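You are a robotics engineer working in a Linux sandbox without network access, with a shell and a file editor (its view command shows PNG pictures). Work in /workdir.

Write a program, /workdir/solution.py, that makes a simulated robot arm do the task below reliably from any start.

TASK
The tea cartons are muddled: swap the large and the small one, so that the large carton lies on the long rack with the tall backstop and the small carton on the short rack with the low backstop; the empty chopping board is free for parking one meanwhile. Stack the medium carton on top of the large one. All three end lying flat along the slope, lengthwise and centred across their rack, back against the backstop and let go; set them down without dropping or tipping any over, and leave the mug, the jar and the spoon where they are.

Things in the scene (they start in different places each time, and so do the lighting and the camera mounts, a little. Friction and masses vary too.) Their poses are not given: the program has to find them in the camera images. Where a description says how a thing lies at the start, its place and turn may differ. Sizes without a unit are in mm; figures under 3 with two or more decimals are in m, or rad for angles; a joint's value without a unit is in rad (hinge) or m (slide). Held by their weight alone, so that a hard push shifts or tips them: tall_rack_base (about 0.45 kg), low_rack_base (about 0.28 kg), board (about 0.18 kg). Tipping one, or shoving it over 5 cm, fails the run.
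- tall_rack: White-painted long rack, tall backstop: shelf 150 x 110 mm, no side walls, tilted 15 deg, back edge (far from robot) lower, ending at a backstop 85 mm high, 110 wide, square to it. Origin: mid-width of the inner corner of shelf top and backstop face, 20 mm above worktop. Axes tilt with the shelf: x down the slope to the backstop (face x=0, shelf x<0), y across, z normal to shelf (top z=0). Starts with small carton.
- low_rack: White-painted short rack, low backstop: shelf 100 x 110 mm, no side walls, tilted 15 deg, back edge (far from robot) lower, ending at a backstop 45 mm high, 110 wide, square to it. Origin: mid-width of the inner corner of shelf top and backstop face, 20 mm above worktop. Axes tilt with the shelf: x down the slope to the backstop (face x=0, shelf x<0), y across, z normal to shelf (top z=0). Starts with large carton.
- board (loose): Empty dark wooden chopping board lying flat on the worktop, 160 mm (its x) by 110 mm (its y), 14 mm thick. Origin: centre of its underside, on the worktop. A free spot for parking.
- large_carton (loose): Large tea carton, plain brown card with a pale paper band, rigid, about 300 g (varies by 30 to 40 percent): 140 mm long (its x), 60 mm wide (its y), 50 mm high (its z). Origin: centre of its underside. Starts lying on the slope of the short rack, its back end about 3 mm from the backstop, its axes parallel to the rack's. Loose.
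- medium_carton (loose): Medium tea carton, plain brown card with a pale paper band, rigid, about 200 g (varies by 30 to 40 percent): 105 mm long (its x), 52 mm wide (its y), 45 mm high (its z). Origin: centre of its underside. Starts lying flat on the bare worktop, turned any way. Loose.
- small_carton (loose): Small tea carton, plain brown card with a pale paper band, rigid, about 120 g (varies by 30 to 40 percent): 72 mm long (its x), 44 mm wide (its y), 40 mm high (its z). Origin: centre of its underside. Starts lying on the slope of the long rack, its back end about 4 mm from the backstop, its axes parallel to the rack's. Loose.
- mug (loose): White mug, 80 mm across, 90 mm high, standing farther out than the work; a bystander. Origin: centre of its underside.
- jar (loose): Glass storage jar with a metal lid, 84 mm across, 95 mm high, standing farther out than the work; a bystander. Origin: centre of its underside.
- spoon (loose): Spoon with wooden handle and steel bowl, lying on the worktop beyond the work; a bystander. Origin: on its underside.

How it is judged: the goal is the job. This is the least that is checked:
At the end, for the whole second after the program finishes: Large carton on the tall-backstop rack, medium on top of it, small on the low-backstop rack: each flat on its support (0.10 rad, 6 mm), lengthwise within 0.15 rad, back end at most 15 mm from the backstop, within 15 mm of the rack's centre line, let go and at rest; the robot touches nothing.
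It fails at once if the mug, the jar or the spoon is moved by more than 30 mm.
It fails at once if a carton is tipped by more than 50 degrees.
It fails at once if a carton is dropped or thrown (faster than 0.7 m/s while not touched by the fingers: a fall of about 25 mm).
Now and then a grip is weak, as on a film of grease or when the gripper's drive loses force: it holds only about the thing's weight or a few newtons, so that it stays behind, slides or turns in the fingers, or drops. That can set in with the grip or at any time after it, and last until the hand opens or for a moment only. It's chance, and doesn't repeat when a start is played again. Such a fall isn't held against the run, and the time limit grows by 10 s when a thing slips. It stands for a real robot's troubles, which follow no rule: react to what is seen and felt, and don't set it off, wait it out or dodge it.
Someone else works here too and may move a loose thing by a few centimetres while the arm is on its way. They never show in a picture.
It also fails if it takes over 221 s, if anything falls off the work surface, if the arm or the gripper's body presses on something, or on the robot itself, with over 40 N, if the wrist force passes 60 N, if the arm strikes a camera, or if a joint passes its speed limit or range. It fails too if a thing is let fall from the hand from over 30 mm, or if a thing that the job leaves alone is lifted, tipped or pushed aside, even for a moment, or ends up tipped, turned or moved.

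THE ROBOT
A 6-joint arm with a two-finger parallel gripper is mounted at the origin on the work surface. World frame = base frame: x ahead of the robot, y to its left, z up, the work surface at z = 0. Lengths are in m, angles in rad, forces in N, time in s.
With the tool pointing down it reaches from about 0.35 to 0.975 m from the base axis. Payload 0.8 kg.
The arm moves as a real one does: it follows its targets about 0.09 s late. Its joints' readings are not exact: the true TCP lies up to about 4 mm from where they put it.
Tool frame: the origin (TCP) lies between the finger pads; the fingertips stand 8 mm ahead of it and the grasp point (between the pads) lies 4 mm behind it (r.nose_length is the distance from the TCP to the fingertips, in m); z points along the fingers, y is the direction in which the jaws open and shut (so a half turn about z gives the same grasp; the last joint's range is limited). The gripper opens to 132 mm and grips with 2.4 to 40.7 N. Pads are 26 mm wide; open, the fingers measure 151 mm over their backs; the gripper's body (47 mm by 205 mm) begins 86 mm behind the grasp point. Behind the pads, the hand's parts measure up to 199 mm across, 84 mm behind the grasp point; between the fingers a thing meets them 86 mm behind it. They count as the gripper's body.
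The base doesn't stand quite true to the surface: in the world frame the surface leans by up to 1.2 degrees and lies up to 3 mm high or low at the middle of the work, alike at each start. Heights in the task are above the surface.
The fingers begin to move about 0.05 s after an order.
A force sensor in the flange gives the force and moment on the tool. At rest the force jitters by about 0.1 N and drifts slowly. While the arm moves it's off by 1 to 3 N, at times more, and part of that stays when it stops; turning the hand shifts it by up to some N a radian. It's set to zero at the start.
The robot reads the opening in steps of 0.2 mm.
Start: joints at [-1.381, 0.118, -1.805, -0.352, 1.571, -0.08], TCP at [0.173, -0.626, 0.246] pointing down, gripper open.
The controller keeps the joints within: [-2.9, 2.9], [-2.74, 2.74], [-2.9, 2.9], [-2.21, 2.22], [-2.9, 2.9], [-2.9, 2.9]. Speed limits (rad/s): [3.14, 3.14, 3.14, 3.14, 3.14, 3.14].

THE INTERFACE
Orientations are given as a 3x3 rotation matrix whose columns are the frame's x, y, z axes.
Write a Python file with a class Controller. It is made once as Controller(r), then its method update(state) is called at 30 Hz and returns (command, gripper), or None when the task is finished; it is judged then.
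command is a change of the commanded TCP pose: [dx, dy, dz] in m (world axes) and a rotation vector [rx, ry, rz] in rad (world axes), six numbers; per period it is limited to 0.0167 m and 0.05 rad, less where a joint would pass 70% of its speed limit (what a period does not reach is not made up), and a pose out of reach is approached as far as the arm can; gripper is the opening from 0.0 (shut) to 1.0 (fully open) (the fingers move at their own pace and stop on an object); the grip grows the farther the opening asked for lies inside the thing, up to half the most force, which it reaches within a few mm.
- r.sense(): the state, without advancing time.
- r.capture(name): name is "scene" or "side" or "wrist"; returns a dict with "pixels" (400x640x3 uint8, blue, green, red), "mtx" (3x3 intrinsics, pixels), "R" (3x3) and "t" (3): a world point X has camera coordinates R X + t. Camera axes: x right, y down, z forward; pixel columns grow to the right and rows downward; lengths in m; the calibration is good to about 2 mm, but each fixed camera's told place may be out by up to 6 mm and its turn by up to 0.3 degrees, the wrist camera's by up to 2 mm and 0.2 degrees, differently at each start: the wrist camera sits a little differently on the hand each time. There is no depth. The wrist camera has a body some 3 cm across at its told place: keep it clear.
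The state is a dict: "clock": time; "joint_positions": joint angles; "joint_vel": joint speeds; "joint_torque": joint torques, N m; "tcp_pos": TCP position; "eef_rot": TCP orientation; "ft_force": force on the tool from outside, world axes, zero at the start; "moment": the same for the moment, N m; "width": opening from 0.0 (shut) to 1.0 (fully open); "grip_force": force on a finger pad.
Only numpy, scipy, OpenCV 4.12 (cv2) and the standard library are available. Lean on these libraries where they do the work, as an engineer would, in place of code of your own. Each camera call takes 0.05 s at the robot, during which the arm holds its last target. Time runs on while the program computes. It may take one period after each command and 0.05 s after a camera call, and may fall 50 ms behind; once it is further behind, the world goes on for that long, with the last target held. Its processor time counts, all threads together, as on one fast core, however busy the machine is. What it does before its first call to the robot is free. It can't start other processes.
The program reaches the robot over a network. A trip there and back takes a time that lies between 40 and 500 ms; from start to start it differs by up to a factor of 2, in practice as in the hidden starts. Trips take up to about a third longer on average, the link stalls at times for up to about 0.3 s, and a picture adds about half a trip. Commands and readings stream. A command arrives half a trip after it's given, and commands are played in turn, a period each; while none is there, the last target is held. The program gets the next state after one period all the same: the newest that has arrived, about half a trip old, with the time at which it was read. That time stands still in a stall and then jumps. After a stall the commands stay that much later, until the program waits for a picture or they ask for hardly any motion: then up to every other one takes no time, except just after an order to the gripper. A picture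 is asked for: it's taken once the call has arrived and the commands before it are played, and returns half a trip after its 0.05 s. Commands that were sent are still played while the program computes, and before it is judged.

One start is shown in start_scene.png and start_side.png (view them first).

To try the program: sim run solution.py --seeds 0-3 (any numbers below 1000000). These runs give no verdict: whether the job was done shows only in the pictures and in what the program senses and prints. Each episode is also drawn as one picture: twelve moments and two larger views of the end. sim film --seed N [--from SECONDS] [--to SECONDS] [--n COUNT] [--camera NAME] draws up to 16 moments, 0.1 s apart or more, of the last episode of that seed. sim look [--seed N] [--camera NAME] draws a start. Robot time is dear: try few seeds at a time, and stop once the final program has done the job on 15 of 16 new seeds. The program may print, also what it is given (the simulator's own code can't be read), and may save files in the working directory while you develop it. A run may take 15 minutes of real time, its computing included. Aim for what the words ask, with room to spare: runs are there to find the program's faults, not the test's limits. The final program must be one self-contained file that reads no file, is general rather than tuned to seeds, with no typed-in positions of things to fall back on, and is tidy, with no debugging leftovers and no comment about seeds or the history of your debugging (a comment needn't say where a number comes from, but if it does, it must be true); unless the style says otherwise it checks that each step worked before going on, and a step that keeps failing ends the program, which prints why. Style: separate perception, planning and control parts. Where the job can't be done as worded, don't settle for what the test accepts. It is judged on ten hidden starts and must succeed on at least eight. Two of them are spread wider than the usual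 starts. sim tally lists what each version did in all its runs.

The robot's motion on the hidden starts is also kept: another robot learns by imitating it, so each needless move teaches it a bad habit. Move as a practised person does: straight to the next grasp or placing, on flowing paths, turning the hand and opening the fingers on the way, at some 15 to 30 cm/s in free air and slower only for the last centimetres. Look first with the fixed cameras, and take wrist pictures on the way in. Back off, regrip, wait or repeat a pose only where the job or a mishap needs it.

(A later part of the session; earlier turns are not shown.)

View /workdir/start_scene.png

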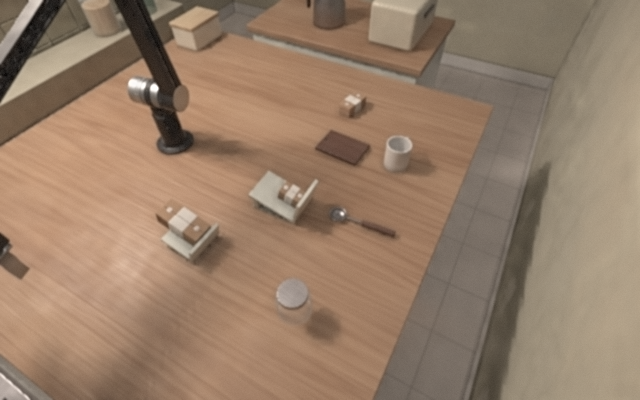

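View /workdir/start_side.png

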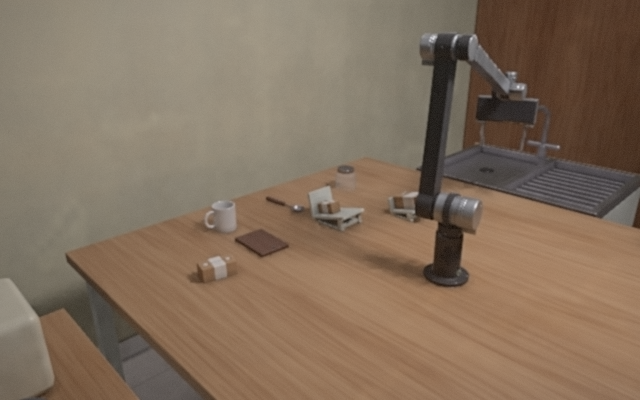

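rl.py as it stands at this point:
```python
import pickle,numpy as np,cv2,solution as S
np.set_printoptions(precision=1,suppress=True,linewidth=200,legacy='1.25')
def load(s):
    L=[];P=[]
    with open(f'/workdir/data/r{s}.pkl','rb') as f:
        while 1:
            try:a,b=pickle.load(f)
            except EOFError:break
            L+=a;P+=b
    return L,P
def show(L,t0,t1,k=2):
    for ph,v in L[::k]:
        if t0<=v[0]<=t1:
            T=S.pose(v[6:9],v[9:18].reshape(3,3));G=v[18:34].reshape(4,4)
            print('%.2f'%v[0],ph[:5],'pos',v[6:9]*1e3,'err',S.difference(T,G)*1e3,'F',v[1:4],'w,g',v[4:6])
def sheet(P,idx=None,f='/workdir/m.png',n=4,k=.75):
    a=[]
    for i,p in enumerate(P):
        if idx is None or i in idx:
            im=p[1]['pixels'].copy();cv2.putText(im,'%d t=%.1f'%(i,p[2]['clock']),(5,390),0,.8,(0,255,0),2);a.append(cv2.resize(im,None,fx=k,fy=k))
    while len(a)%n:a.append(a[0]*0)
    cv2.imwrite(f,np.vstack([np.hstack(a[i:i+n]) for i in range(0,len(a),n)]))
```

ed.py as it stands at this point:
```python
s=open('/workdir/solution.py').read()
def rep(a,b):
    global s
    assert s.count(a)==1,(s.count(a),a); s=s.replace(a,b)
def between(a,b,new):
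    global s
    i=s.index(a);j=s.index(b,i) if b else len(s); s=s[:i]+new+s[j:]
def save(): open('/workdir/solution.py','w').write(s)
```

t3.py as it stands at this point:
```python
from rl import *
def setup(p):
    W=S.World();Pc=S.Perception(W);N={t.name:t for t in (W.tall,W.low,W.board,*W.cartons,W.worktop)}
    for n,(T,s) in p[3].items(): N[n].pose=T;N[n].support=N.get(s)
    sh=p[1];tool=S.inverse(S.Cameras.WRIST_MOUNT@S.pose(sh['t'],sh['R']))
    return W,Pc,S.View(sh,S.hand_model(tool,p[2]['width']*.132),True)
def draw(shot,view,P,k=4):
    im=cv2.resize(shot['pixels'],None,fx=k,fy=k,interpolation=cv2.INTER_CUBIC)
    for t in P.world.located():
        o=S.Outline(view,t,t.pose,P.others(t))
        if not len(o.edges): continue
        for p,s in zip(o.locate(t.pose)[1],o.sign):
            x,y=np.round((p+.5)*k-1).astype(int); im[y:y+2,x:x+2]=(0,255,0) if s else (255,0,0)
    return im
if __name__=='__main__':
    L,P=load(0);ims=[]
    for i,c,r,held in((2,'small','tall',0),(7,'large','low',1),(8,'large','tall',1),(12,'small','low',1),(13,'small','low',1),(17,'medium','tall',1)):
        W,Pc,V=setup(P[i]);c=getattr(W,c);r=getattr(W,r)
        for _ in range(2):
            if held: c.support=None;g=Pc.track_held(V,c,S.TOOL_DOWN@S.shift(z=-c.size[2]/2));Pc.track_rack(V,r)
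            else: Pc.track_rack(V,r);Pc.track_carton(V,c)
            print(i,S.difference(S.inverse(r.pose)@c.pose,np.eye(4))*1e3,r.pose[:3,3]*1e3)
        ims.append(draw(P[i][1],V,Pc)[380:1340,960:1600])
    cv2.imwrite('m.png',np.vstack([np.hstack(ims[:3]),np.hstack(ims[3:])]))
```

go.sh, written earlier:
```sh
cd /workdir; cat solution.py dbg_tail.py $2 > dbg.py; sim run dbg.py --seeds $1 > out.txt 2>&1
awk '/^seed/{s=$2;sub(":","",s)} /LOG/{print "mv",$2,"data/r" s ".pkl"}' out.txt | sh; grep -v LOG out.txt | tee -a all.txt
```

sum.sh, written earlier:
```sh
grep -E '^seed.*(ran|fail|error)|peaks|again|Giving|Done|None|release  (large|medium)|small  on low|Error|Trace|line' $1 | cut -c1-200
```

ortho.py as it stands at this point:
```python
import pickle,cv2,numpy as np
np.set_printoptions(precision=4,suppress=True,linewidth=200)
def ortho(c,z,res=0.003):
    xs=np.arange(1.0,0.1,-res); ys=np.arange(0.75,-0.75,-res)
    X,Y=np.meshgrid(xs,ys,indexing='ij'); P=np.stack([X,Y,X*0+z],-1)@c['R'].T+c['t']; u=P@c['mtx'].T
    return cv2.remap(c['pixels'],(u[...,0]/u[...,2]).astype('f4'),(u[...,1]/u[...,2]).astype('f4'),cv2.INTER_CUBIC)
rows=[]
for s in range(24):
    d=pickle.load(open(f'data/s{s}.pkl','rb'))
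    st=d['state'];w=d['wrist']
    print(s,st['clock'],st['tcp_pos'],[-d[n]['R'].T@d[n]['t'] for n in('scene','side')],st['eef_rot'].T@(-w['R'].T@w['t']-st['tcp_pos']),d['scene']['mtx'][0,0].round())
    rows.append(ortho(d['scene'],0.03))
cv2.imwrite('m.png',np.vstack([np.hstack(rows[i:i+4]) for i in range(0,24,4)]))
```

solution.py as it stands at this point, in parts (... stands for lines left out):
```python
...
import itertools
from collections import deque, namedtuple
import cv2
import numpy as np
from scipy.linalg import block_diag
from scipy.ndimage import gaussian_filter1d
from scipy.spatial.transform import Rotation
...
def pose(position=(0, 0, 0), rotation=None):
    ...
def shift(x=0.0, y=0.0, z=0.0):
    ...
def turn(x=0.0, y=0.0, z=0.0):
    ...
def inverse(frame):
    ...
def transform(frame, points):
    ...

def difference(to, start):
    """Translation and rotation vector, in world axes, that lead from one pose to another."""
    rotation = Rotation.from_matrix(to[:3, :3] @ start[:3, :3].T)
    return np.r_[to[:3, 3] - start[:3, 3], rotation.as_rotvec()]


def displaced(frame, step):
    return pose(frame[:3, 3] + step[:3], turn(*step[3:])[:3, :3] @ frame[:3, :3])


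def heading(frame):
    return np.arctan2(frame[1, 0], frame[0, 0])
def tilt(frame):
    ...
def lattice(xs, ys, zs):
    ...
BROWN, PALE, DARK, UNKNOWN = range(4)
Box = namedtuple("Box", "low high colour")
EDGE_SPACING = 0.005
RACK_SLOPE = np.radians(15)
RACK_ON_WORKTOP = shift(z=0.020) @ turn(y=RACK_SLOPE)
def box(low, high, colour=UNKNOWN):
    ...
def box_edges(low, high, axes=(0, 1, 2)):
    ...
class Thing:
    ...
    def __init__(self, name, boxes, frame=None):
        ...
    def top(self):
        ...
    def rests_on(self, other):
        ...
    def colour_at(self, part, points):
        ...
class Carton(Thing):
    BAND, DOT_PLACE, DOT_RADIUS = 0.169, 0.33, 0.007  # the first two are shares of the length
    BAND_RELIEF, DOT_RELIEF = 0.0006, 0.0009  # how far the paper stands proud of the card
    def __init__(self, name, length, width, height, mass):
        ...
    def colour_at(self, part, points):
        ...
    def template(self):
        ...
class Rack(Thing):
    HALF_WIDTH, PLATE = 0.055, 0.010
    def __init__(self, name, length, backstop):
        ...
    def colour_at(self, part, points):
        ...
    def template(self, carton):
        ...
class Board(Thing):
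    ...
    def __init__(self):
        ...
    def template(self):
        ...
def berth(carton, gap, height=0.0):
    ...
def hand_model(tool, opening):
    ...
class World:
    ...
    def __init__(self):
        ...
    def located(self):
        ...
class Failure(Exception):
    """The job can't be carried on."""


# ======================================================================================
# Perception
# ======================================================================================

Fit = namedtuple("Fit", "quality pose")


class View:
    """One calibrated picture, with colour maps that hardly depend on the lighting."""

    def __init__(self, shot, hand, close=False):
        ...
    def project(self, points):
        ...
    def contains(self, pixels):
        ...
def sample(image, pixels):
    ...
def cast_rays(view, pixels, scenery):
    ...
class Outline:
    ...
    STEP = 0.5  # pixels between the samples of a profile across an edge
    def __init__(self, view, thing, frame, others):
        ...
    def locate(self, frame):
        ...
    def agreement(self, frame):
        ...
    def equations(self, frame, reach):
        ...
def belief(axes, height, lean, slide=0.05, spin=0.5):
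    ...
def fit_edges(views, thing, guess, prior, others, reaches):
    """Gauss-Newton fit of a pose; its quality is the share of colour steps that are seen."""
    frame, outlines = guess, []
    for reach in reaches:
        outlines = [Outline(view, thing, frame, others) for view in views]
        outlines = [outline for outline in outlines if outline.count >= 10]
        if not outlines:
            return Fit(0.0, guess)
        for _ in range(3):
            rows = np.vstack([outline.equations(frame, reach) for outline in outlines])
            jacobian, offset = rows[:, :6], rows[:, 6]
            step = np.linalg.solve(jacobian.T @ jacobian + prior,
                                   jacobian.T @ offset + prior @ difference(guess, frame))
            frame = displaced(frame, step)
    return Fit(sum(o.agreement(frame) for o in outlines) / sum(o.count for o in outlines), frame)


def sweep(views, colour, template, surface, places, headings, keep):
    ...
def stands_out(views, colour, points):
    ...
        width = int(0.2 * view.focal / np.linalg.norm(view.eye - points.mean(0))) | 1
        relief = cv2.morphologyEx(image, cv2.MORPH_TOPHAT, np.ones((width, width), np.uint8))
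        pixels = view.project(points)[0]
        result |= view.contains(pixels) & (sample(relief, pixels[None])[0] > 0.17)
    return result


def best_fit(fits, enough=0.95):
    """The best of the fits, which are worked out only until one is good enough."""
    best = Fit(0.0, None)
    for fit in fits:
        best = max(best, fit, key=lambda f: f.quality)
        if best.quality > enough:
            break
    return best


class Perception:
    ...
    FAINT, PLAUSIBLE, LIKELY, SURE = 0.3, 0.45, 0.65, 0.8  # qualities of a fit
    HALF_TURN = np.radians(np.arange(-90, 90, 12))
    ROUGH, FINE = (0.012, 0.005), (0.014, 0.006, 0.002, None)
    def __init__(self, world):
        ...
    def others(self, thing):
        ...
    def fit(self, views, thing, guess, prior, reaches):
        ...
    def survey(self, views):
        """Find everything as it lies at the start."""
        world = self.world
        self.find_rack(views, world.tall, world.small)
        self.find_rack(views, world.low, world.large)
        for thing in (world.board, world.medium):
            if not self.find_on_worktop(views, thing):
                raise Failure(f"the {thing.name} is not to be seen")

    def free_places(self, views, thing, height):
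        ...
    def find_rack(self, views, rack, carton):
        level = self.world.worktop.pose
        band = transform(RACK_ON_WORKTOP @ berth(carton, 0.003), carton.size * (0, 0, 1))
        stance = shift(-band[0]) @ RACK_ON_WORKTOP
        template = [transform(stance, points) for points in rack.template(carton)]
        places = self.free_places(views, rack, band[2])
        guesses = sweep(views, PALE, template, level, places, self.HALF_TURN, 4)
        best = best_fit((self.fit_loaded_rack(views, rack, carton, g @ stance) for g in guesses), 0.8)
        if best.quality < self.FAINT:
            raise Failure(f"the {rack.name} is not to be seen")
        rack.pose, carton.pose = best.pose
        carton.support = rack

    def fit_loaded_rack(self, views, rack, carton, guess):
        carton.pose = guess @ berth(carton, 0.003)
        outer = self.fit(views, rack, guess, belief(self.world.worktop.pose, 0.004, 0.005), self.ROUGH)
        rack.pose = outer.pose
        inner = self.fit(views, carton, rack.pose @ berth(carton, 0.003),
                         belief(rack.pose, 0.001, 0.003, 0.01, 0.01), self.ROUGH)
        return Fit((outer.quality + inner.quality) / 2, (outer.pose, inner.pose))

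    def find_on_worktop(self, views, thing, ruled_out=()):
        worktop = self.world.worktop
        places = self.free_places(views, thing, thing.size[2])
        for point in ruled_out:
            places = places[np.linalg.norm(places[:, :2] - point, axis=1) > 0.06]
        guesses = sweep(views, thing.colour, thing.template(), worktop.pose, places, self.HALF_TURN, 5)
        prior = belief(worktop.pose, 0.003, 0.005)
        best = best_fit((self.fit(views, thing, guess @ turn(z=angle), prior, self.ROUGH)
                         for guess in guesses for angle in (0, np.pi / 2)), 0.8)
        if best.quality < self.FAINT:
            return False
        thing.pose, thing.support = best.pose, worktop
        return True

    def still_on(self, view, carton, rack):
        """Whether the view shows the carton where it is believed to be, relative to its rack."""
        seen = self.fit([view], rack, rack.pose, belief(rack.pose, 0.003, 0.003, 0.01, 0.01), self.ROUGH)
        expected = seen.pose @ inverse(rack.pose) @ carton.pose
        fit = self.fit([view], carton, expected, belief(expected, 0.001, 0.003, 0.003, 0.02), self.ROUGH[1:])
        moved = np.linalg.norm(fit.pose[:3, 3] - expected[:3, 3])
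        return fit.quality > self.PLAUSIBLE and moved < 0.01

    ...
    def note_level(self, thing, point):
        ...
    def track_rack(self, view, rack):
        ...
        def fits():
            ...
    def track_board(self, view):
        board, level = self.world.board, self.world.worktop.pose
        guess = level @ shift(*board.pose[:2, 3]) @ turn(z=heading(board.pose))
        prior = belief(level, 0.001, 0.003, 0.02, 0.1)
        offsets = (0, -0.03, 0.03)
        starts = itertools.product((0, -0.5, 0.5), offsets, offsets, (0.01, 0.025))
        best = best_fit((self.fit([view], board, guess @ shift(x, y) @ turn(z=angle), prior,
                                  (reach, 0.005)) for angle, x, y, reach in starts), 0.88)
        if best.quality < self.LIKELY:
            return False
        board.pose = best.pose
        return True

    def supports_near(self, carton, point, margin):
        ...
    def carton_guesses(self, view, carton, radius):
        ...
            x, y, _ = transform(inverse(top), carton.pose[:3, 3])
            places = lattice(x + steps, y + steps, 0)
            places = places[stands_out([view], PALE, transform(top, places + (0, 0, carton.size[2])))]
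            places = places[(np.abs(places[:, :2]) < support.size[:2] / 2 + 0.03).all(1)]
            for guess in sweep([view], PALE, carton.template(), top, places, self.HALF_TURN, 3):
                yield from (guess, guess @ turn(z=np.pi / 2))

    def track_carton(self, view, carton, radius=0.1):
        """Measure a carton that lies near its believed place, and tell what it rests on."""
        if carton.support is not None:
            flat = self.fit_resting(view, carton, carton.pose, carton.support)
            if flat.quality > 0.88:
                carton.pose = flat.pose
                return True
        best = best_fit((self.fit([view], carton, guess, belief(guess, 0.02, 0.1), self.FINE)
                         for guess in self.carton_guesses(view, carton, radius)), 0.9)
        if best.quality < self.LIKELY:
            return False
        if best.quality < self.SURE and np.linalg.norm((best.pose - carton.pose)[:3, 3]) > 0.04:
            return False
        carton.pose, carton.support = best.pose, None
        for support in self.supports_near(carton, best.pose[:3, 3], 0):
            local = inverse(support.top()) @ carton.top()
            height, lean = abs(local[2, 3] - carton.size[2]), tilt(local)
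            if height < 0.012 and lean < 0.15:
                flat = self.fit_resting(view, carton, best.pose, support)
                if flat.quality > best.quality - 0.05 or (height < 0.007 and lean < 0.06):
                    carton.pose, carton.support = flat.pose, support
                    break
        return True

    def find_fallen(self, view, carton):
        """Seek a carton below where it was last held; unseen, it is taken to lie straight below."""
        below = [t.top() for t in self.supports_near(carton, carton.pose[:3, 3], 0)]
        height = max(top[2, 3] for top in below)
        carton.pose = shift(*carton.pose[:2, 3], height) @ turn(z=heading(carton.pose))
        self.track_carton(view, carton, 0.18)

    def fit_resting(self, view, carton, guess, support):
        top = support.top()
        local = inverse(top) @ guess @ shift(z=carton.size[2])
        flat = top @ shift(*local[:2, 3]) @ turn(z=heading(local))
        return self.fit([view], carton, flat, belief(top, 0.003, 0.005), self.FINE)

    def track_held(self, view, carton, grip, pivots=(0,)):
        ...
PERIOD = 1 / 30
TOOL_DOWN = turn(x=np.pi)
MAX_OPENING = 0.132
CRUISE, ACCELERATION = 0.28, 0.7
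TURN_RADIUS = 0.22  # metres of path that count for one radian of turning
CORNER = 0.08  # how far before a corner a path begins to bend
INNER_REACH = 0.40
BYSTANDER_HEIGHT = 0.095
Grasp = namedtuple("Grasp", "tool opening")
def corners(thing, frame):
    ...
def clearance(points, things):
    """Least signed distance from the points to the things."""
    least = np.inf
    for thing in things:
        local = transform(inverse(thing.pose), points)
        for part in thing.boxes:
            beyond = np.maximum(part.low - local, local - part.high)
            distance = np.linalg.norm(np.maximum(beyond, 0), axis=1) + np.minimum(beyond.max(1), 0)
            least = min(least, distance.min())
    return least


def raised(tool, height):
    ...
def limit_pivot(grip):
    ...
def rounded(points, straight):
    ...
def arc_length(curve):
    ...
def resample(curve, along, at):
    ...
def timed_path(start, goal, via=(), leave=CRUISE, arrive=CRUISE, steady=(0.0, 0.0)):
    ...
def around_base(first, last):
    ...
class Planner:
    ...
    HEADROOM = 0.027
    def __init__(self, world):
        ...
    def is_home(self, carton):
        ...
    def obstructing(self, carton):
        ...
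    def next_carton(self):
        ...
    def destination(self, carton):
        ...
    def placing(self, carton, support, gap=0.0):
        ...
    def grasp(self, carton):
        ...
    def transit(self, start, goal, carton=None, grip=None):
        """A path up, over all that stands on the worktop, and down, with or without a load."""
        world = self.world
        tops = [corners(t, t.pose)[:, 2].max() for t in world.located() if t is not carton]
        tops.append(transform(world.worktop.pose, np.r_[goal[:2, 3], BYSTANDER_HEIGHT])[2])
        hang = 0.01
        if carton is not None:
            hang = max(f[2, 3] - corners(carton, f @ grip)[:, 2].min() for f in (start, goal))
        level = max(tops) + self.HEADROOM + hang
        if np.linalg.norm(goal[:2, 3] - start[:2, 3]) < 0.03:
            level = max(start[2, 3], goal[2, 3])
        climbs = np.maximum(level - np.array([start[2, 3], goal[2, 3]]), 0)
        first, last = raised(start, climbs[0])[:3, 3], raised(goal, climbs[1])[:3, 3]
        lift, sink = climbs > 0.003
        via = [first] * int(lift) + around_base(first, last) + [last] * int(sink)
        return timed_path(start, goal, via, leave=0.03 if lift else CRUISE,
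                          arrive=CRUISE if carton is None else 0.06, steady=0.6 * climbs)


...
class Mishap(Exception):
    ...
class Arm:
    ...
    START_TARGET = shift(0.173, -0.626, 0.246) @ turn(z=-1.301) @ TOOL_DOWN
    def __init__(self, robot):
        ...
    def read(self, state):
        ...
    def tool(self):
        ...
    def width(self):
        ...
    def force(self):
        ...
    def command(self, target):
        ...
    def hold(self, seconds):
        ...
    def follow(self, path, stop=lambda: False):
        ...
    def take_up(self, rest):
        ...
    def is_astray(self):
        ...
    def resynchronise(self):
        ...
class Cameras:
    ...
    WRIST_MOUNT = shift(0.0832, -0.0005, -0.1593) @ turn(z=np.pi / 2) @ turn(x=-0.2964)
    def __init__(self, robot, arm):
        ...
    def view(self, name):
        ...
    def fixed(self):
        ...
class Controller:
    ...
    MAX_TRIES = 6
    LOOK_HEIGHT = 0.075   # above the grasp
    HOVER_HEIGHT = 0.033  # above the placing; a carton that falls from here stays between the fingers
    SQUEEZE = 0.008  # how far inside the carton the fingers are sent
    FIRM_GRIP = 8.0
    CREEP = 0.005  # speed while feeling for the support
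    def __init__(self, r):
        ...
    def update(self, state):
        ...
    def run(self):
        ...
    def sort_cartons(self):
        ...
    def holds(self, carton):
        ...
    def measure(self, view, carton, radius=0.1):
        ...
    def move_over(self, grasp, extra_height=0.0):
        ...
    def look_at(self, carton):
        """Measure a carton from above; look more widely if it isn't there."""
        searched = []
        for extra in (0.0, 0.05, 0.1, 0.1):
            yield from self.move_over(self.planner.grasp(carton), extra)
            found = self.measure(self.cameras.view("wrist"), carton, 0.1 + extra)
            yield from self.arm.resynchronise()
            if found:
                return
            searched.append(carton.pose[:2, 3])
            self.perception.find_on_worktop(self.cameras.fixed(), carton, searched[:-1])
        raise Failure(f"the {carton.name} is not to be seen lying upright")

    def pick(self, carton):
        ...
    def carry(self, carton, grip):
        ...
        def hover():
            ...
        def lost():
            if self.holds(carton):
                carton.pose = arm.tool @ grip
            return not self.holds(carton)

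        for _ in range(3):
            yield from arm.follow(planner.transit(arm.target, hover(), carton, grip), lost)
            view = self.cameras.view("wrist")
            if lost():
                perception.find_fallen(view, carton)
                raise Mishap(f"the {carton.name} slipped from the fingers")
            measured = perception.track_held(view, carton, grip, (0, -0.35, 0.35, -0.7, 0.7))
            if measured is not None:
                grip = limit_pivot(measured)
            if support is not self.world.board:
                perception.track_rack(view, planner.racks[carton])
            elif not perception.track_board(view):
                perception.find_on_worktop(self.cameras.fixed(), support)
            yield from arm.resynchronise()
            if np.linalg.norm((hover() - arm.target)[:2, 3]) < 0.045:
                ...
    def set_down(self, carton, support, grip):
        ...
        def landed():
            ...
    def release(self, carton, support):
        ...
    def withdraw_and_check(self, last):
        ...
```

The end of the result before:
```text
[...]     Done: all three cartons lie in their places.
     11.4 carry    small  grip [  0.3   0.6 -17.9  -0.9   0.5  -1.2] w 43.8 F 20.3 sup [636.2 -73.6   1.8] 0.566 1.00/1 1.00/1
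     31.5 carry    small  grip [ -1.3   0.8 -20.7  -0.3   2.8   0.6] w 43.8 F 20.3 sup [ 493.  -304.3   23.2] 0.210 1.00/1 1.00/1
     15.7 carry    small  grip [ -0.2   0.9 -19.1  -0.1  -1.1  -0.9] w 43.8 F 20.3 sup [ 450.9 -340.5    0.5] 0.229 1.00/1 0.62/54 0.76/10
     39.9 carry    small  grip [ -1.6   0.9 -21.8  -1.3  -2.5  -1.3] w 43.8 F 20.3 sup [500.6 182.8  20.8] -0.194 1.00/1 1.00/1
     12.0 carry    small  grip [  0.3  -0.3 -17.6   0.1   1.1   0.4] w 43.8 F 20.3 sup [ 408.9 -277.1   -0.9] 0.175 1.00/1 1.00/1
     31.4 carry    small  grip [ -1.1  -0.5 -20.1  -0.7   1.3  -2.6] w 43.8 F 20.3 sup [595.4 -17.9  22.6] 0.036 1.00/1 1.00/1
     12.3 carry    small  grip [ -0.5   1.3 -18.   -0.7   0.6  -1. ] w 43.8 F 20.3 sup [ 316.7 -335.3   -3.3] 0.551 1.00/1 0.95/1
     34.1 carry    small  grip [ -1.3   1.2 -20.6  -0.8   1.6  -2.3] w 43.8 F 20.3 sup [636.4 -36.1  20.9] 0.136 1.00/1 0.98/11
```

```bash
cd /workdir; cat > inject.py <<'E'
_C2=Controller
class Controller(_C2):
    def __init__(s,r):
        super().__init__(r); g=np.random.default_rng(); s.when={int(k):int(g.integers(22,55)) for k in g.choice(5,2,replace=False)}; s.n=-1; s.k=0; s.prev=''
    def update(s,st):
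        o=super().update(st)
        if s.phase=='carry':
            if s.prev!='carry': s.n+=1; s.k=0
            s.k+=1
            if 0<=s.k-s.when.get(s.n,999)<9:
                if s.k==s.when[s.n]: print('INJECT again',s.arm.target[:3,3]*1e3)
                o=(o[0],o[1]+.0095/.132)
        s.prev=s.phase
        return o
E
sh go.sh 30,31,33,41 inject.py > o.txt; grep -E -A4 'INJECT' o.txt | cut -c1-180; sh sum.sh o.txt
```

```text
    INJECT again [530.4 107.1 171.8]
     19.5 carry    large   0.94/2
    Trying again: the large carton slipped from the fingers.
     21.6 look_at  large  on worktop [528.1  77.8   0.6   0.1  -2.  -36.5] sup [0.  0.  0.7] -0.000 
     23.6 pick     large  grip [ -1.9   0.5 -26.1  -0.1  -0.1   1.3] w 59.7 F 20.3 1.00/1
--
    INJECT again [685.3 -42.7 121. ]
     48.5 carry    medium  0.95/8
    Trying again: the medium carton slipped from the fingers.
     50.8 look_at  medium on worktop [ 679.7  -19.1    1.5    0.3   -0.5 -410.1] sup [0.  0.  0.9] -0.000 
     52.7 pick     medium grip [ -2.1   0.3 -23.4   0.1   1.5  -0.7] w 51.8 F 20.3 1.00/1
--
    INJECT again [449.5 243.3 168.3]
     11.8 carry    small   0.77/13
    Trying again: the small carton slipped from the fingers.
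     14.1 look_at  large  on low rack [-72.9   3.    1.3   0.1  -1.   -1. ] sup [ 605.3 -266.9   22.3] -0.191 0.99/1
     16.0 pick     large  grip [ -1.3  -0.9 -26.2   0.3  -1.8  -0.5] w 59.7 F 20.3 1.00/1
--
    INJECT again [395.5 158.6 159.8]
     12.1 carry    small   1.00/20
    Trying again: the small carton slipped from the fingers.
     14.2 look_at  large  on low rack [-73.4   8.9   0.2  -0.1  -0.6   0.9] sup [546.  -17.6  20.5] 0.025 1.00/1
     16.2 pick     large  grip [ -1.2   0.4 -25.2  -1.6   7.7  -1.9] w 59.7 F 16.3 1.00/1
--
    INJECT again [386.1 325.6 156.9]
     47.6 carry    medium  0.76/19
    Trying again: the medium carton slipped from the fingers.
     49.7 look_at  medium on large carton [-50.4  -8.7  50.5   2.3   1.8  20.5] sup [412.8 329.9  18.4] -0.154 0.88/19
     53.5 pick     medium  0.74/7
--
    INJECT again [ 534.3 -296.9  161.8]
     39.8 carry    small   0.96/12
    Trying again: the small carton slipped from the fingers.
     41.9 look_at  small  on worktop [ 510.6 -264.8   -1.3   -0.     0.2  187.7] sup [0.  0.  2.6] 0.000 
     43.8 pick     small  grip [ -0.7   0.5 -20.3  -0.1   3.5  -0.4] w 43.8 F 20.3 1.00/1
    INJECT again [ 515.9 -240.5  145.3]
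     46.2 carry    small   0.81/19
    Trying again: the small carton slipped from the fingers.
     48.2 look_at  small  on None [ 545.2  -30.2   71.7  -93.1  200.  1090.5] 0.84/13
     50.5 pick     small   0.77/7
seed 30: ran (61.25 s, 0.78 s of it while the program computed)
  peaks (forces smoothed over 0.04 s; joint_speed as a share of its limit): {'wrist_N': 9.14, 'joint_speed': 0.38}
    INJECT again [530.4 107.1 171.8]
    Trying again: the large carton slipped from the fingers.
     29.3 release  large  on tall rack [-70.5  -1.1   0.2   0.6   4.6   7.2] sup [ 435.6 -249.8   20.8] 0.061 1.00/1
    Gripping again: the grip on the small carton is weak.
     41.6 release  small  on low rack [-36.2  -0.1   0.3   0.    0.3  -2.8] sup [621.2 161.9  21.2] -0.232 1.00/1
    INJECT again [685.3 -42.7 121. ]
    Trying again: the medium carton slipped from the fingers.
     58.3 release  medium on large carton [-53.1  -0.4  50.2   1.3   7.8  -3.1] sup [ 436.  -249.7   20.6] 0.062 1.00/1
    Done: all three cartons lie in their places.
seed 31: ran (70.37 s, 3.28 s of it while the program computed)
  peaks (forces smoothed over 0.04 s; joint_speed as a share of its limit): {'wrist_N': 7.66, 'joint_speed': 0.47}; upsets: ['medium_carton was moved 18 mm at 5.0 s']
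    INJECT again [449.5 243.3 168.3]
    Trying again: the small carton slipped from the fingers.
     22.9 release  large  on tall rack [-70.7  -0.   -0.2   0.6   3.   -0.4] sup [502.5 383.   20.3] -0.015 1.00/1
     35.2 look_at  small  on None [ 513.1  342.3    3.6  250.5  290.5 1633. ] 0.61/13 0.72/10 0.67/13 0.72/10 0.72/13 0.60/10 1.00/3
    Trying again: the grip on the small carton is not sound.
     52.0 look_at  small  on None [ 486.5  284.4   91.3 -110.2  -49.2 -598.2] 0.71/25 0.71/10 0.59/13 0.71/10 0.63/13 0.61/10 0.83/25
    Trying again: the grip on the small carton is not sound.
     57.4 look_at  small  on None [ 505.6  249.2   90.8  -49.6  100.4 -617.5] 0.81/25
    Trying again: the grip on the small carton is not sound.
     62.0 look_at  small  on None [ 509.9  235.7   62.    44.9  218.2 -668.5] 0.85/19
    Trying again: the grip on the small carton is not sound.
     66.2 look_at  small  on None [ 506.4  238.    46.8  129.   244.  -672.9] 0.88/19
    Trying again: the grip on the small carton is not sound.
    Giving up: the small carton is not in its place after 6 tries.
seed 33: ran (71.62 s, 2.73 s of it while the program computed)
  peaks (forces smoothed over 0.04 s; joint_speed as a share of its limit): {'wrist_N': 9.8, 'joint_speed': 0.44}; upsets: ['medium_carton was moved 18 mm at 5.4 s']
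    INJECT again [395.5 158.6 159.8]
    Trying again: the small carton slipped from the fingers.
    Trying again: the large carton slipped from the fingers.
     28.3 release  large  on tall rack [-70.6  -0.2   0.3   0.8   1.3   2.6] sup [412.8 329.9  18.4] -0.154 1.00/1
     39.9 release  small  on low rack [-36.6  -0.7   0.1   0.2   1.1  -2.5] sup [543.3 -17.2  20.3] 0.028 0.63/18
    INJECT again [386.1 325.6 156.9]
    Trying again: the medium carton slipped from the fingers.
    Trying again: the grip on the medium carton is not sound.
     55.2 look_at  medium on None [ 365.4  341.2   78.8   82.6  470.1 -156.8] 1.00/1 0.83/19
    Trying again: the grip on the medium carton is not sound.
     59.3 look_at  medium on None [ 363.4  338.9   74.8   38.3  497.  -159.3] 0.82/19
    Trying again: the grip on the medium carton is not sound.
     63.4 look_at  medium on None [ 364.3  337.8   74.5   -4.1  457.  -142. ] 0.86/19
    Trying again: the grip on the medium carton is not sound.
     67.4 look_at  medium on None [ 364.8  343.1   76.6  106.6  492.9 -161.5] 0.83/19
    Trying again: the grip on the medium carton is not sound.
    Giving up: the medium carton is not in its place after 6 tries.
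seed 41: ran (55.83 s, 0.98 s of it while the program computed)
  peaks (forces smoothed over 0.04 s; joint_speed as a share of its limit): {'wrist_N': 5.31, 'joint_speed': 0.47}; upsets: ['medium_carton was moved 15 mm at 3.9 s']
    Trying again: the small carton slipped from the fingers.
     30.8 release  large  on tall rack [-70.3  -0.7   0.   -0.2   3.8  -2.4] sup [572.5 437.   21.7] 0.200 1.00/1
    INJECT again [ 534.3 -296.9  161.8]
    Trying again: the small carton slipped from the fingers.
    INJECT again [ 515.9 -240.5  145.3]
    Trying again: the small carton slipped from the fingers.
     48.2 look_at  small  on None [ 545.2  -30.2   71.7  -93.1  200.  1090.5] 0.84/13
    Trying again: the grip on the small carton is not sound.
     52.0 look_at  small  on None [ 537.7  -36.1   58.1 -200.   331.1 1083.7] 0.84/13
    Trying again: the grip on the small carton is not sound.
    Giving up: the small carton is not in its place after 6 tries.
```

```bash
cd /workdir; python3 - <<'E'
from rl import *
A=[]
for s,ts in((31,(11.8,26,35.2,38)),(33,(12.1,47.6,49.7,53.5)),(41,(39.8,46.2,48.2,50.5)),(26,(13.5,))):
    L,P=load(s);P=[p for p in P if p[0]=='wrist']
    A+=[min(P,key=lambda p:abs(p[2]['clock']-t)) for t in ts]
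sheet(A)
E
```

View /workdir/m.png

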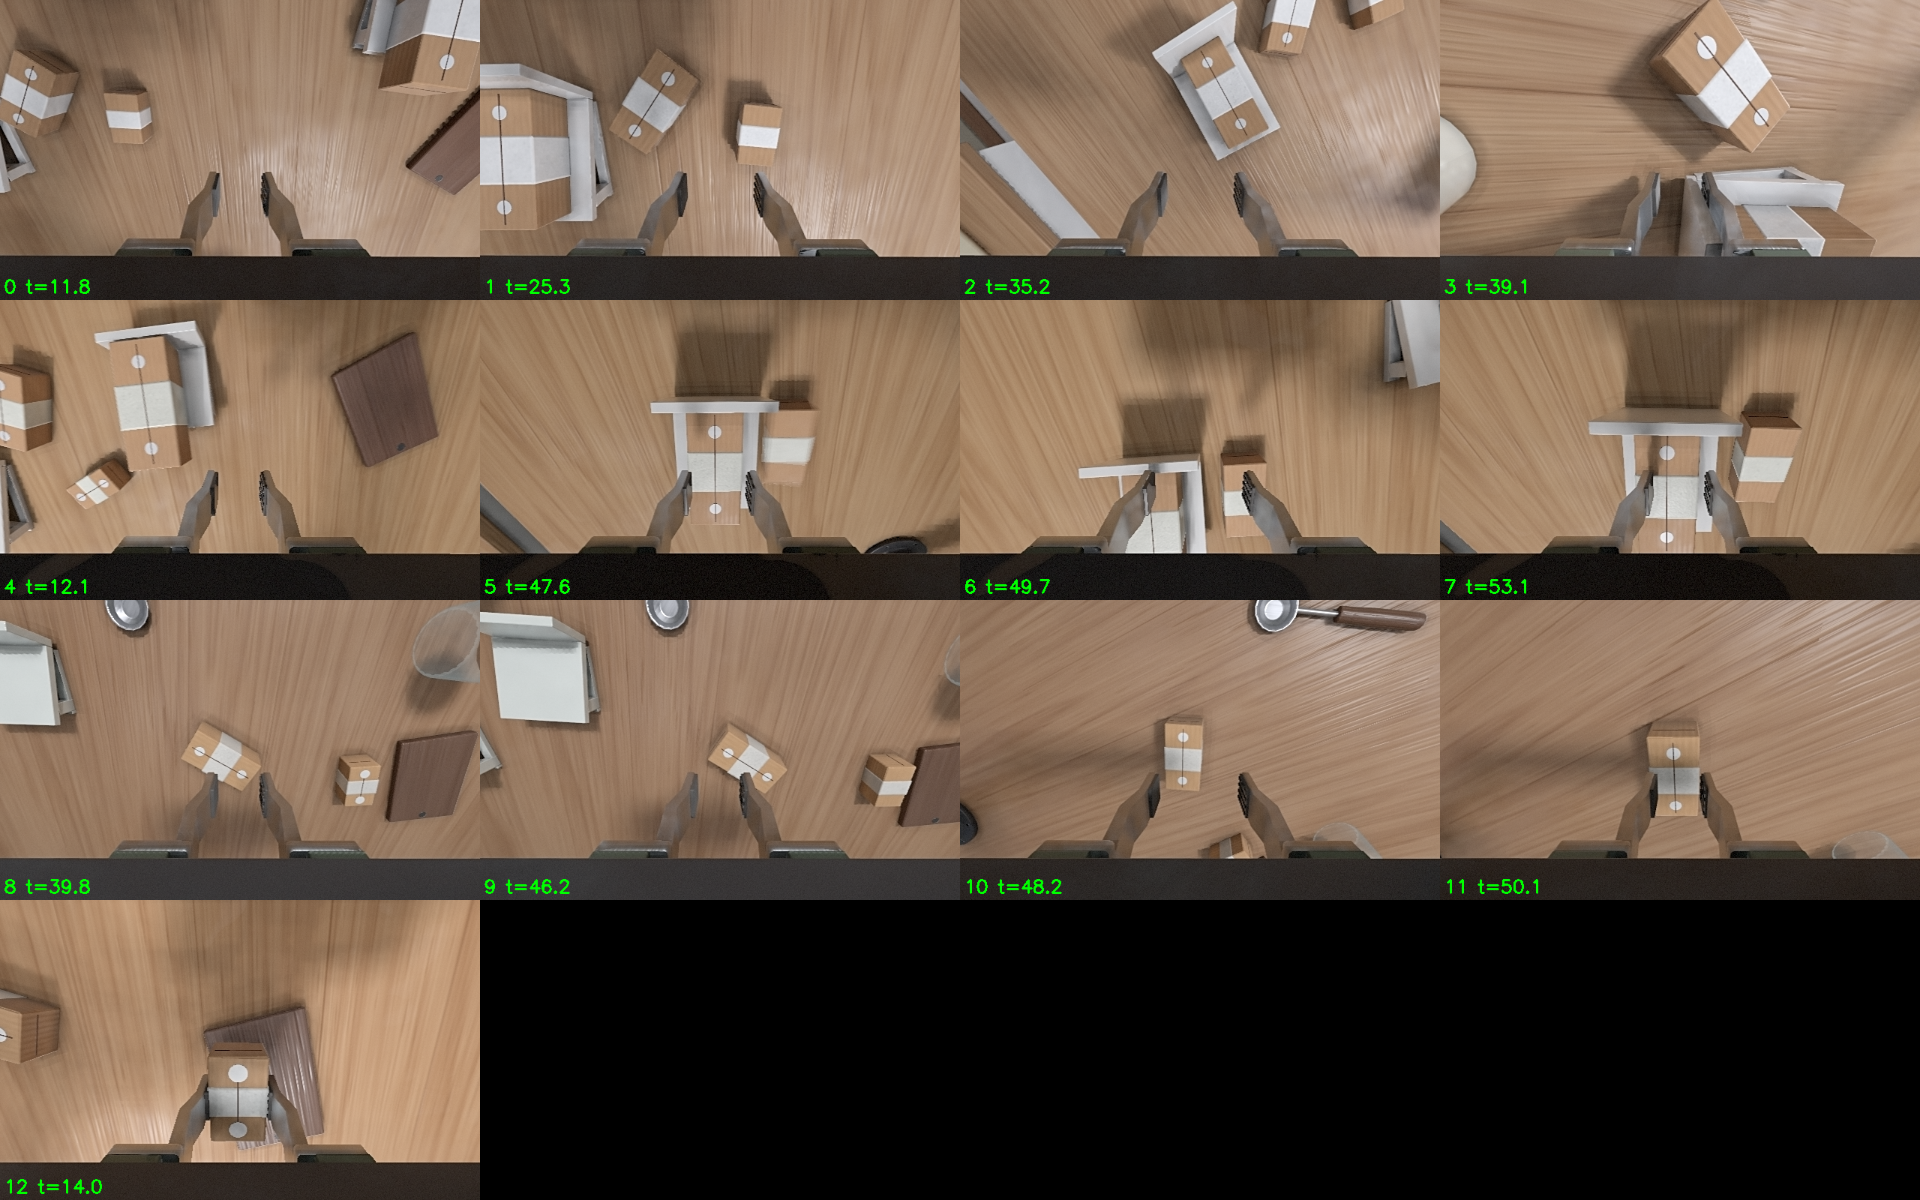

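```bash
cd /workdir; python3 - <<'E'
from ed import *
between("    def track_carton(","    def find_fallen",'''    def track_carton(self, view, carton, radius=0.1):
        """Measure a carton that lies near its believed place, and tell what it rests on."""
        def fits():
            if carton.support is not None:
                yield self.fit_resting(view, carton, carton.pose, carton.support)
            for guess in self.carton_guesses(view, carton, radius):
                yield self.fit_anyhow(view, carton, guess)

        best = best_fit((f for f in fits() if shows_dot(view, carton, f.pose)), 0.88)
        if best.quality < self.LIKELY:
            return False
        carton.pose, carton.support = best.pose, best.support
        return True

    def fit_anyhow(self, view, carton, guess):
        """Fit a carton freely and settle it on its support; one that leans must fit very well."""
        free = self.fit([view], carton, guess, belief(guess, 0.02, 0.1), self.FINE)
        if free.quality < self.LIKELY:
            return free
        for support in self.supports_near(carton, free.pose[:3, 3], 0):
            local = inverse(support.top()) @ free.pose @ shift(z=carton.size[2])
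            height, lean = abs(local[2, 3] - carton.size[2]), tilt(local)
            if height < 0.012 and lean < 0.15:
                flat = self.fit_resting(view, carton, free.pose, support)
                if flat.quality > free.quality - 0.05 or (height < 0.007 and lean < 0.06):
                    return flat
        return free if free.quality > 0.9 else Fit(0.0, free.pose)

''')
rep("belief(top, 0.003, 0.005), self.FINE)\n","belief(top, 0.003, 0.005), self.FINE)._replace(support=support)\n")
rep('namedtuple("Fit", "quality pose")','namedtuple("Fit", "quality pose support", defaults=[None])')
rep("""    return Fit(sum(o.agreement(frame) for o in outlines) / sum(o.count for o in outlines), frame)""","""    expected = max(sum(outline.count for outline in outlines), 30)  # a few points prove little
    return Fit(sum(outline.agreement(frame) for outline in outlines) / expected, frame)""")
rep('''def best_fit(''','''def shows_dot(view, carton, frame):
    """Whether one of the paper dots, which only a carton's top has, is where the pose puts it."""
    along = carton.DOT_PLACE * carton.size[0]
    points = lattice((-along, along), (-0.013, -0.003, 0.003, 0.013), carton.size[2])
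    pale = sample(view.maps[PALE], view.project(transform(frame, points))[0].reshape(2, 4, 2))
    return (pale[:, 1:3].min(1) - pale[:, [0, 3]].max(1) > 0.08).any()


def best_fit(''')
rep("def find_on_worktop(self, views, thing, ruled_out=()):","def find_on_worktop(self, views, thing, ruled_out=(), least=PLAUSIBLE):")
rep("""        if best.quality < self.FAINT:
            return False""","""        if best.quality < least:
            return False""")
rep("if not self.find_on_worktop(views, thing):","if not self.find_on_worktop(views, thing, least=self.FAINT):")
rep('''        if best.quality < self.LIKELY:
            return False
        board.pose''','''        if best.quality < (self.PLAUSIBLE if distance(best.pose, guess) < 0.025 else self.SURE):
            return False
        board.pose''')
rep("    best = Fit(0.0, None)\n","    best = Fit(-np.inf, None)\n")
rep('''def displaced(''','''def distance(a, b):
    """How far apart two poses are, seen from above."""
    return np.linalg.norm(a[:2, 3] - b[:2, 3])


def displaced(''')
rep("np.linalg.norm(goal[:2, 3] - start[:2, 3]) < 0.03","distance(goal, start) < 0.03")
rep("np.linalg.norm((hover() - arm.target)[:2, 3])","distance(hover(), arm.target)")
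rep("""        moved = np.linalg.norm(fit.pose[:3, 3] - expected[:3, 3])
        return fit.quality > self.PLAUSIBLE and moved < 0.01""","""        return fit.quality > self.PLAUSIBLE and distance(fit.pose, expected) < 0.01""")
rep("""            distance = np.linalg.norm(np.maximum(beyond, 0), axis=1) + np.minimum(beyond.max(1), 0)
            least = min(least, distance.min())""","""            gaps = np.linalg.norm(np.maximum(beyond, 0), axis=1) + np.minimum(beyond.max(1), 0)
            least = min(least, gaps.min())""")
rep('is not to be seen lying upright")','is not to be seen upright: it is hidden or tipped over")')
save()
E
OMP_NUM_THREADS=1 python3 - <<'E'
from t3 import *
import time
for s,t,n in((30,19.5,'large'),(30,48.5,'medium'),(31,11.8,'small'),(31,25.3,'small'),(33,12.1,'small'),(33,47.6,'medium'),(41,39.8,'small'),(41,46.2,'small'),(41,48.2,'small')):
    L,P=load(s);p=min([p for p in P if p[0]=='wrist'],key=lambda p:abs(p[2]['clock']-t))
    W,Pc,V=setup(p);c=getattr(W,n);t0=time.process_time();print(s,t,Pc.track_carton(V,c,.18),c.support and c.support.name,c.pose[:3,3]*1e3,round(time.process_time()-t0,2))
L,P=load(41);show(L,7.5,12,5)
E
cat > t6.py <<'E'
# offline: least clearance of hand and load along planned transits, over all recorded layouts
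from rl import *
worst=[]
for s in range(60):
    d=pickle.load(open(f'data/s{s}.pkl','rb'));st=d['state']
    h=S.hand_model(S.pose(st['tcp_pos'],st['eef_rot']),.132)
    W=S.World();S.Perception(W).survey([S.View(d[n],h) for n in('scene','side')]);Pl=S.Planner(W);T=S.Arm.START_TARGET;op=.132
    for t in (W.board,W.medium): t.pose[2,3]=0
    hp=lambda o:np.vstack([S.box_edges(b.low,b.high)[:,:3] for b in S.hand_model(None,o).boxes])
    while (c:=Pl.next_carton()):
        g=Pl.grasp(c);H=S.raised(g.tool,max(.075,.115-g.tool[2,3]));p=Pl.transit(T,H);a,b=hp(op),hp(g.opening)
        worst.append((min(S.clearance(S.transform(f,a if i<len(p)//2 else b),W.located()) for i,f in enumerate(p)),s,'go',c.name))
        worst.append((S.clearance(S.transform(g.tool,b),W.located()),s,'grasp',c.name))
        grip=S.inverse(g.tool)@c.pose;grip=grip if grip[0,0]>0 else grip@S.turn(z=np.pi);c.support=None
        sup=Pl.destination(c);p=Pl.transit(g.tool,S.raised(Pl.placing(c,sup,.004)@S.inverse(grip),.033),c,grip)
        pts=np.vstack([hp(c.size[1]),S.transform(grip,c.edges[:,:3])]);o=[t for t in W.located() if t is not c]
        worst.append((min(S.clearance(S.transform(f,pts),o) for f in p if np.linalg.norm((f-g.tool)[:3,3])>.04),s,'carry',c.name))
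        c.pose=Pl.placing(c,sup);c.support=sup;T=S.raised(c.pose@S.inverse(grip),.003);op=c.size[1]+.022
for k in('go','grasp','carry'):print(k,[(round(w[0]*1e3,1),w[1],w[3][:3]) for w in sorted(worst) if w[2]==k][:8])
E
OMP_NUM_THREADS=1 python3 t6.py
```

```text
30 19.5 True worktop [526.   68.3   4.2] 0.06
30 48.5 True worktop [675.4 -22.8   0.4] 0.08
31 11.8 False None [438.9 171.1 155.7] 0.14
31 25.3 False None [438.9 171.1   0.3] 0.22
33 12.1 True worktop [362.6 123.2  -1. ] 0.24
33 47.6 False None [418.4 272.9 140. ] 0.21
41 39.8 True worktop [ 509.1 -267.3    1.2] 0.13
41 46.2 False None [ 526.3 -175.3  140.4] 0.17
41 48.2 False None [560.8 -34.1  74.7] 0.09
7.64 pick pos [540.9 423.5  82. ] err [ 0.8  2.  31.   3.5  0.6 -3.6] F [ 0.  -1.8 -0.9] w,g [68.  0.]
7.78 pick pos [538.1 426.6  66.2] err [-2.   5.1 16.2  5.6  1.4  4.4] F [ 0.4 -0.1 -1.2] w,g [68.  0.]
7.99 pick pos [542.  420.3  53.9] err [ 1.9 -1.3  4.   1.5 -0.7 -3.1] F [-0.2 -0.4 -0.6] w,g [68.  0.]
8.60 carry pos [540.5 421.   51. ] err [ 0.4 -0.5 -2.  -0.1  0.8  1.8] F [ 1.1 -0.5 -0.7] w,g [43.8 20.3]
8.82 carry pos [540.4 420.9  51.1] err [ 0.3 -0.7 -5.6 -0.6  1.8  1. ] F [ 1.4 -0.4 -0.5] w,g [43.8 20.3]
8.98 carry pos [540.2 420.6  51.1] err [  0.1  -1.  -16.2  -1.5   2.5   0.1] F [ 1.8 -0.4 -0.3] w,g [43.8 20.3]
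9.14 carry pos [538.7 418.1  52.1] err [ -1.4  -3.5 -40.8  -6.5   7.6  -1.8] F [ 0.3 -1.2 -2.6] w,g [43.8 20.3]
9.30 carry pos [538.8 416.   57.7] err [ -1.    2.8 -76.2  -6.7   8.9  -4.7] F [ 0.1 -1.6 -2.7] w,g [43.8 15.4]
9.48 carry pos [537.2 418.1  77.4] err [ -1.8  34.5 -85.8  -5.8  12.2  -1.2] F [ 0.4 -1.1 -2.3] w,g [43.5 15.3]
9.62 carry pos [538.6 419.1 107.7] err [  0.6  71.9 -66.   -2.2  11.    1.3] F [ 1.8 -0.6 -1.4] w,g [36.8  0. ]
10.43 look_ pos [536.4 342.9 177.3] err [-1.4  3.1  1.6  1.2 -1.6  6. ] F [-0.3 -1.1 -1. ] w,g [36.1  0. ]
10.63 look_ pos [538.7 338.6 176.8] err [  0.1 -10.7   3.9   1.5  -1.   -2. ] F [ 0.1 -0.8 -1.3] w,g [36.1  0. ]
10.75 look_ pos [540.3 336.  176.7] err [ -0.7 -41.3  12.    1.3  -4.5  -7.8] F [ 0.5 -1.  -1. ] w,g [36.1  0. ]
10.91 look_ pos [540.3 336.1 176.7] err [ -3.4 -74.6  28.3   1.6  -9.2 -11.7] F [-0.1 -1.5 -0.7] w,g [36.1  0. ]
11.12 look_ pos [539.5 361.4 166.1] err [ -5.  -58.3  36.4  -3.5  -1.5  -8.4] F [ 1.4 -2.6 -1. ] w,g [36.1  0. ]
11.29 look_ pos [542.5 399.1 154. ] err [ -2.  -20.6  30.2   0.5   0.2  -2.4] F [ 0.2 -1.6 -0.5] w,g [45.7  0. ]
11.94 pick pos [544.  422.9 126.3] err [-0.5  3.2  4.6  0.4 -4.5  6.4] F [-0.1 -1.4 -1. ] w,g [68.  0.]
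go [(10.5, 24, 'sma'), (10.5, 41, 'sma'), (10.5, 46, 'sma'), (10.5, 31, 'sma'), (10.5, 26, 'sma'), (10.5, 5, 'sma'), (10.5, 40, 'sma'), (10.6, 59, 'sma')]
grasp [(7.0, 7, 'med'), (7.0, 51, 'med'), (7.2, 7, 'sma'), (7.2, 4, 'sma'), (7.2, 38, 'sma'), (7.3, 0, 'sma'), (7.5, 58, 'sma'), (7.8, 10, 'sma')]
carry [(8.8, 37, 'lar'), (9.0, 58, 'lar'), (9.2, 48, 'lar'), (9.4, 3, 'lar'), (9.4, 5, 'lar'), (9.5, 24, 'lar'), (9.7, 18, 'lar'), (10.0, 21, 'sma')]
```

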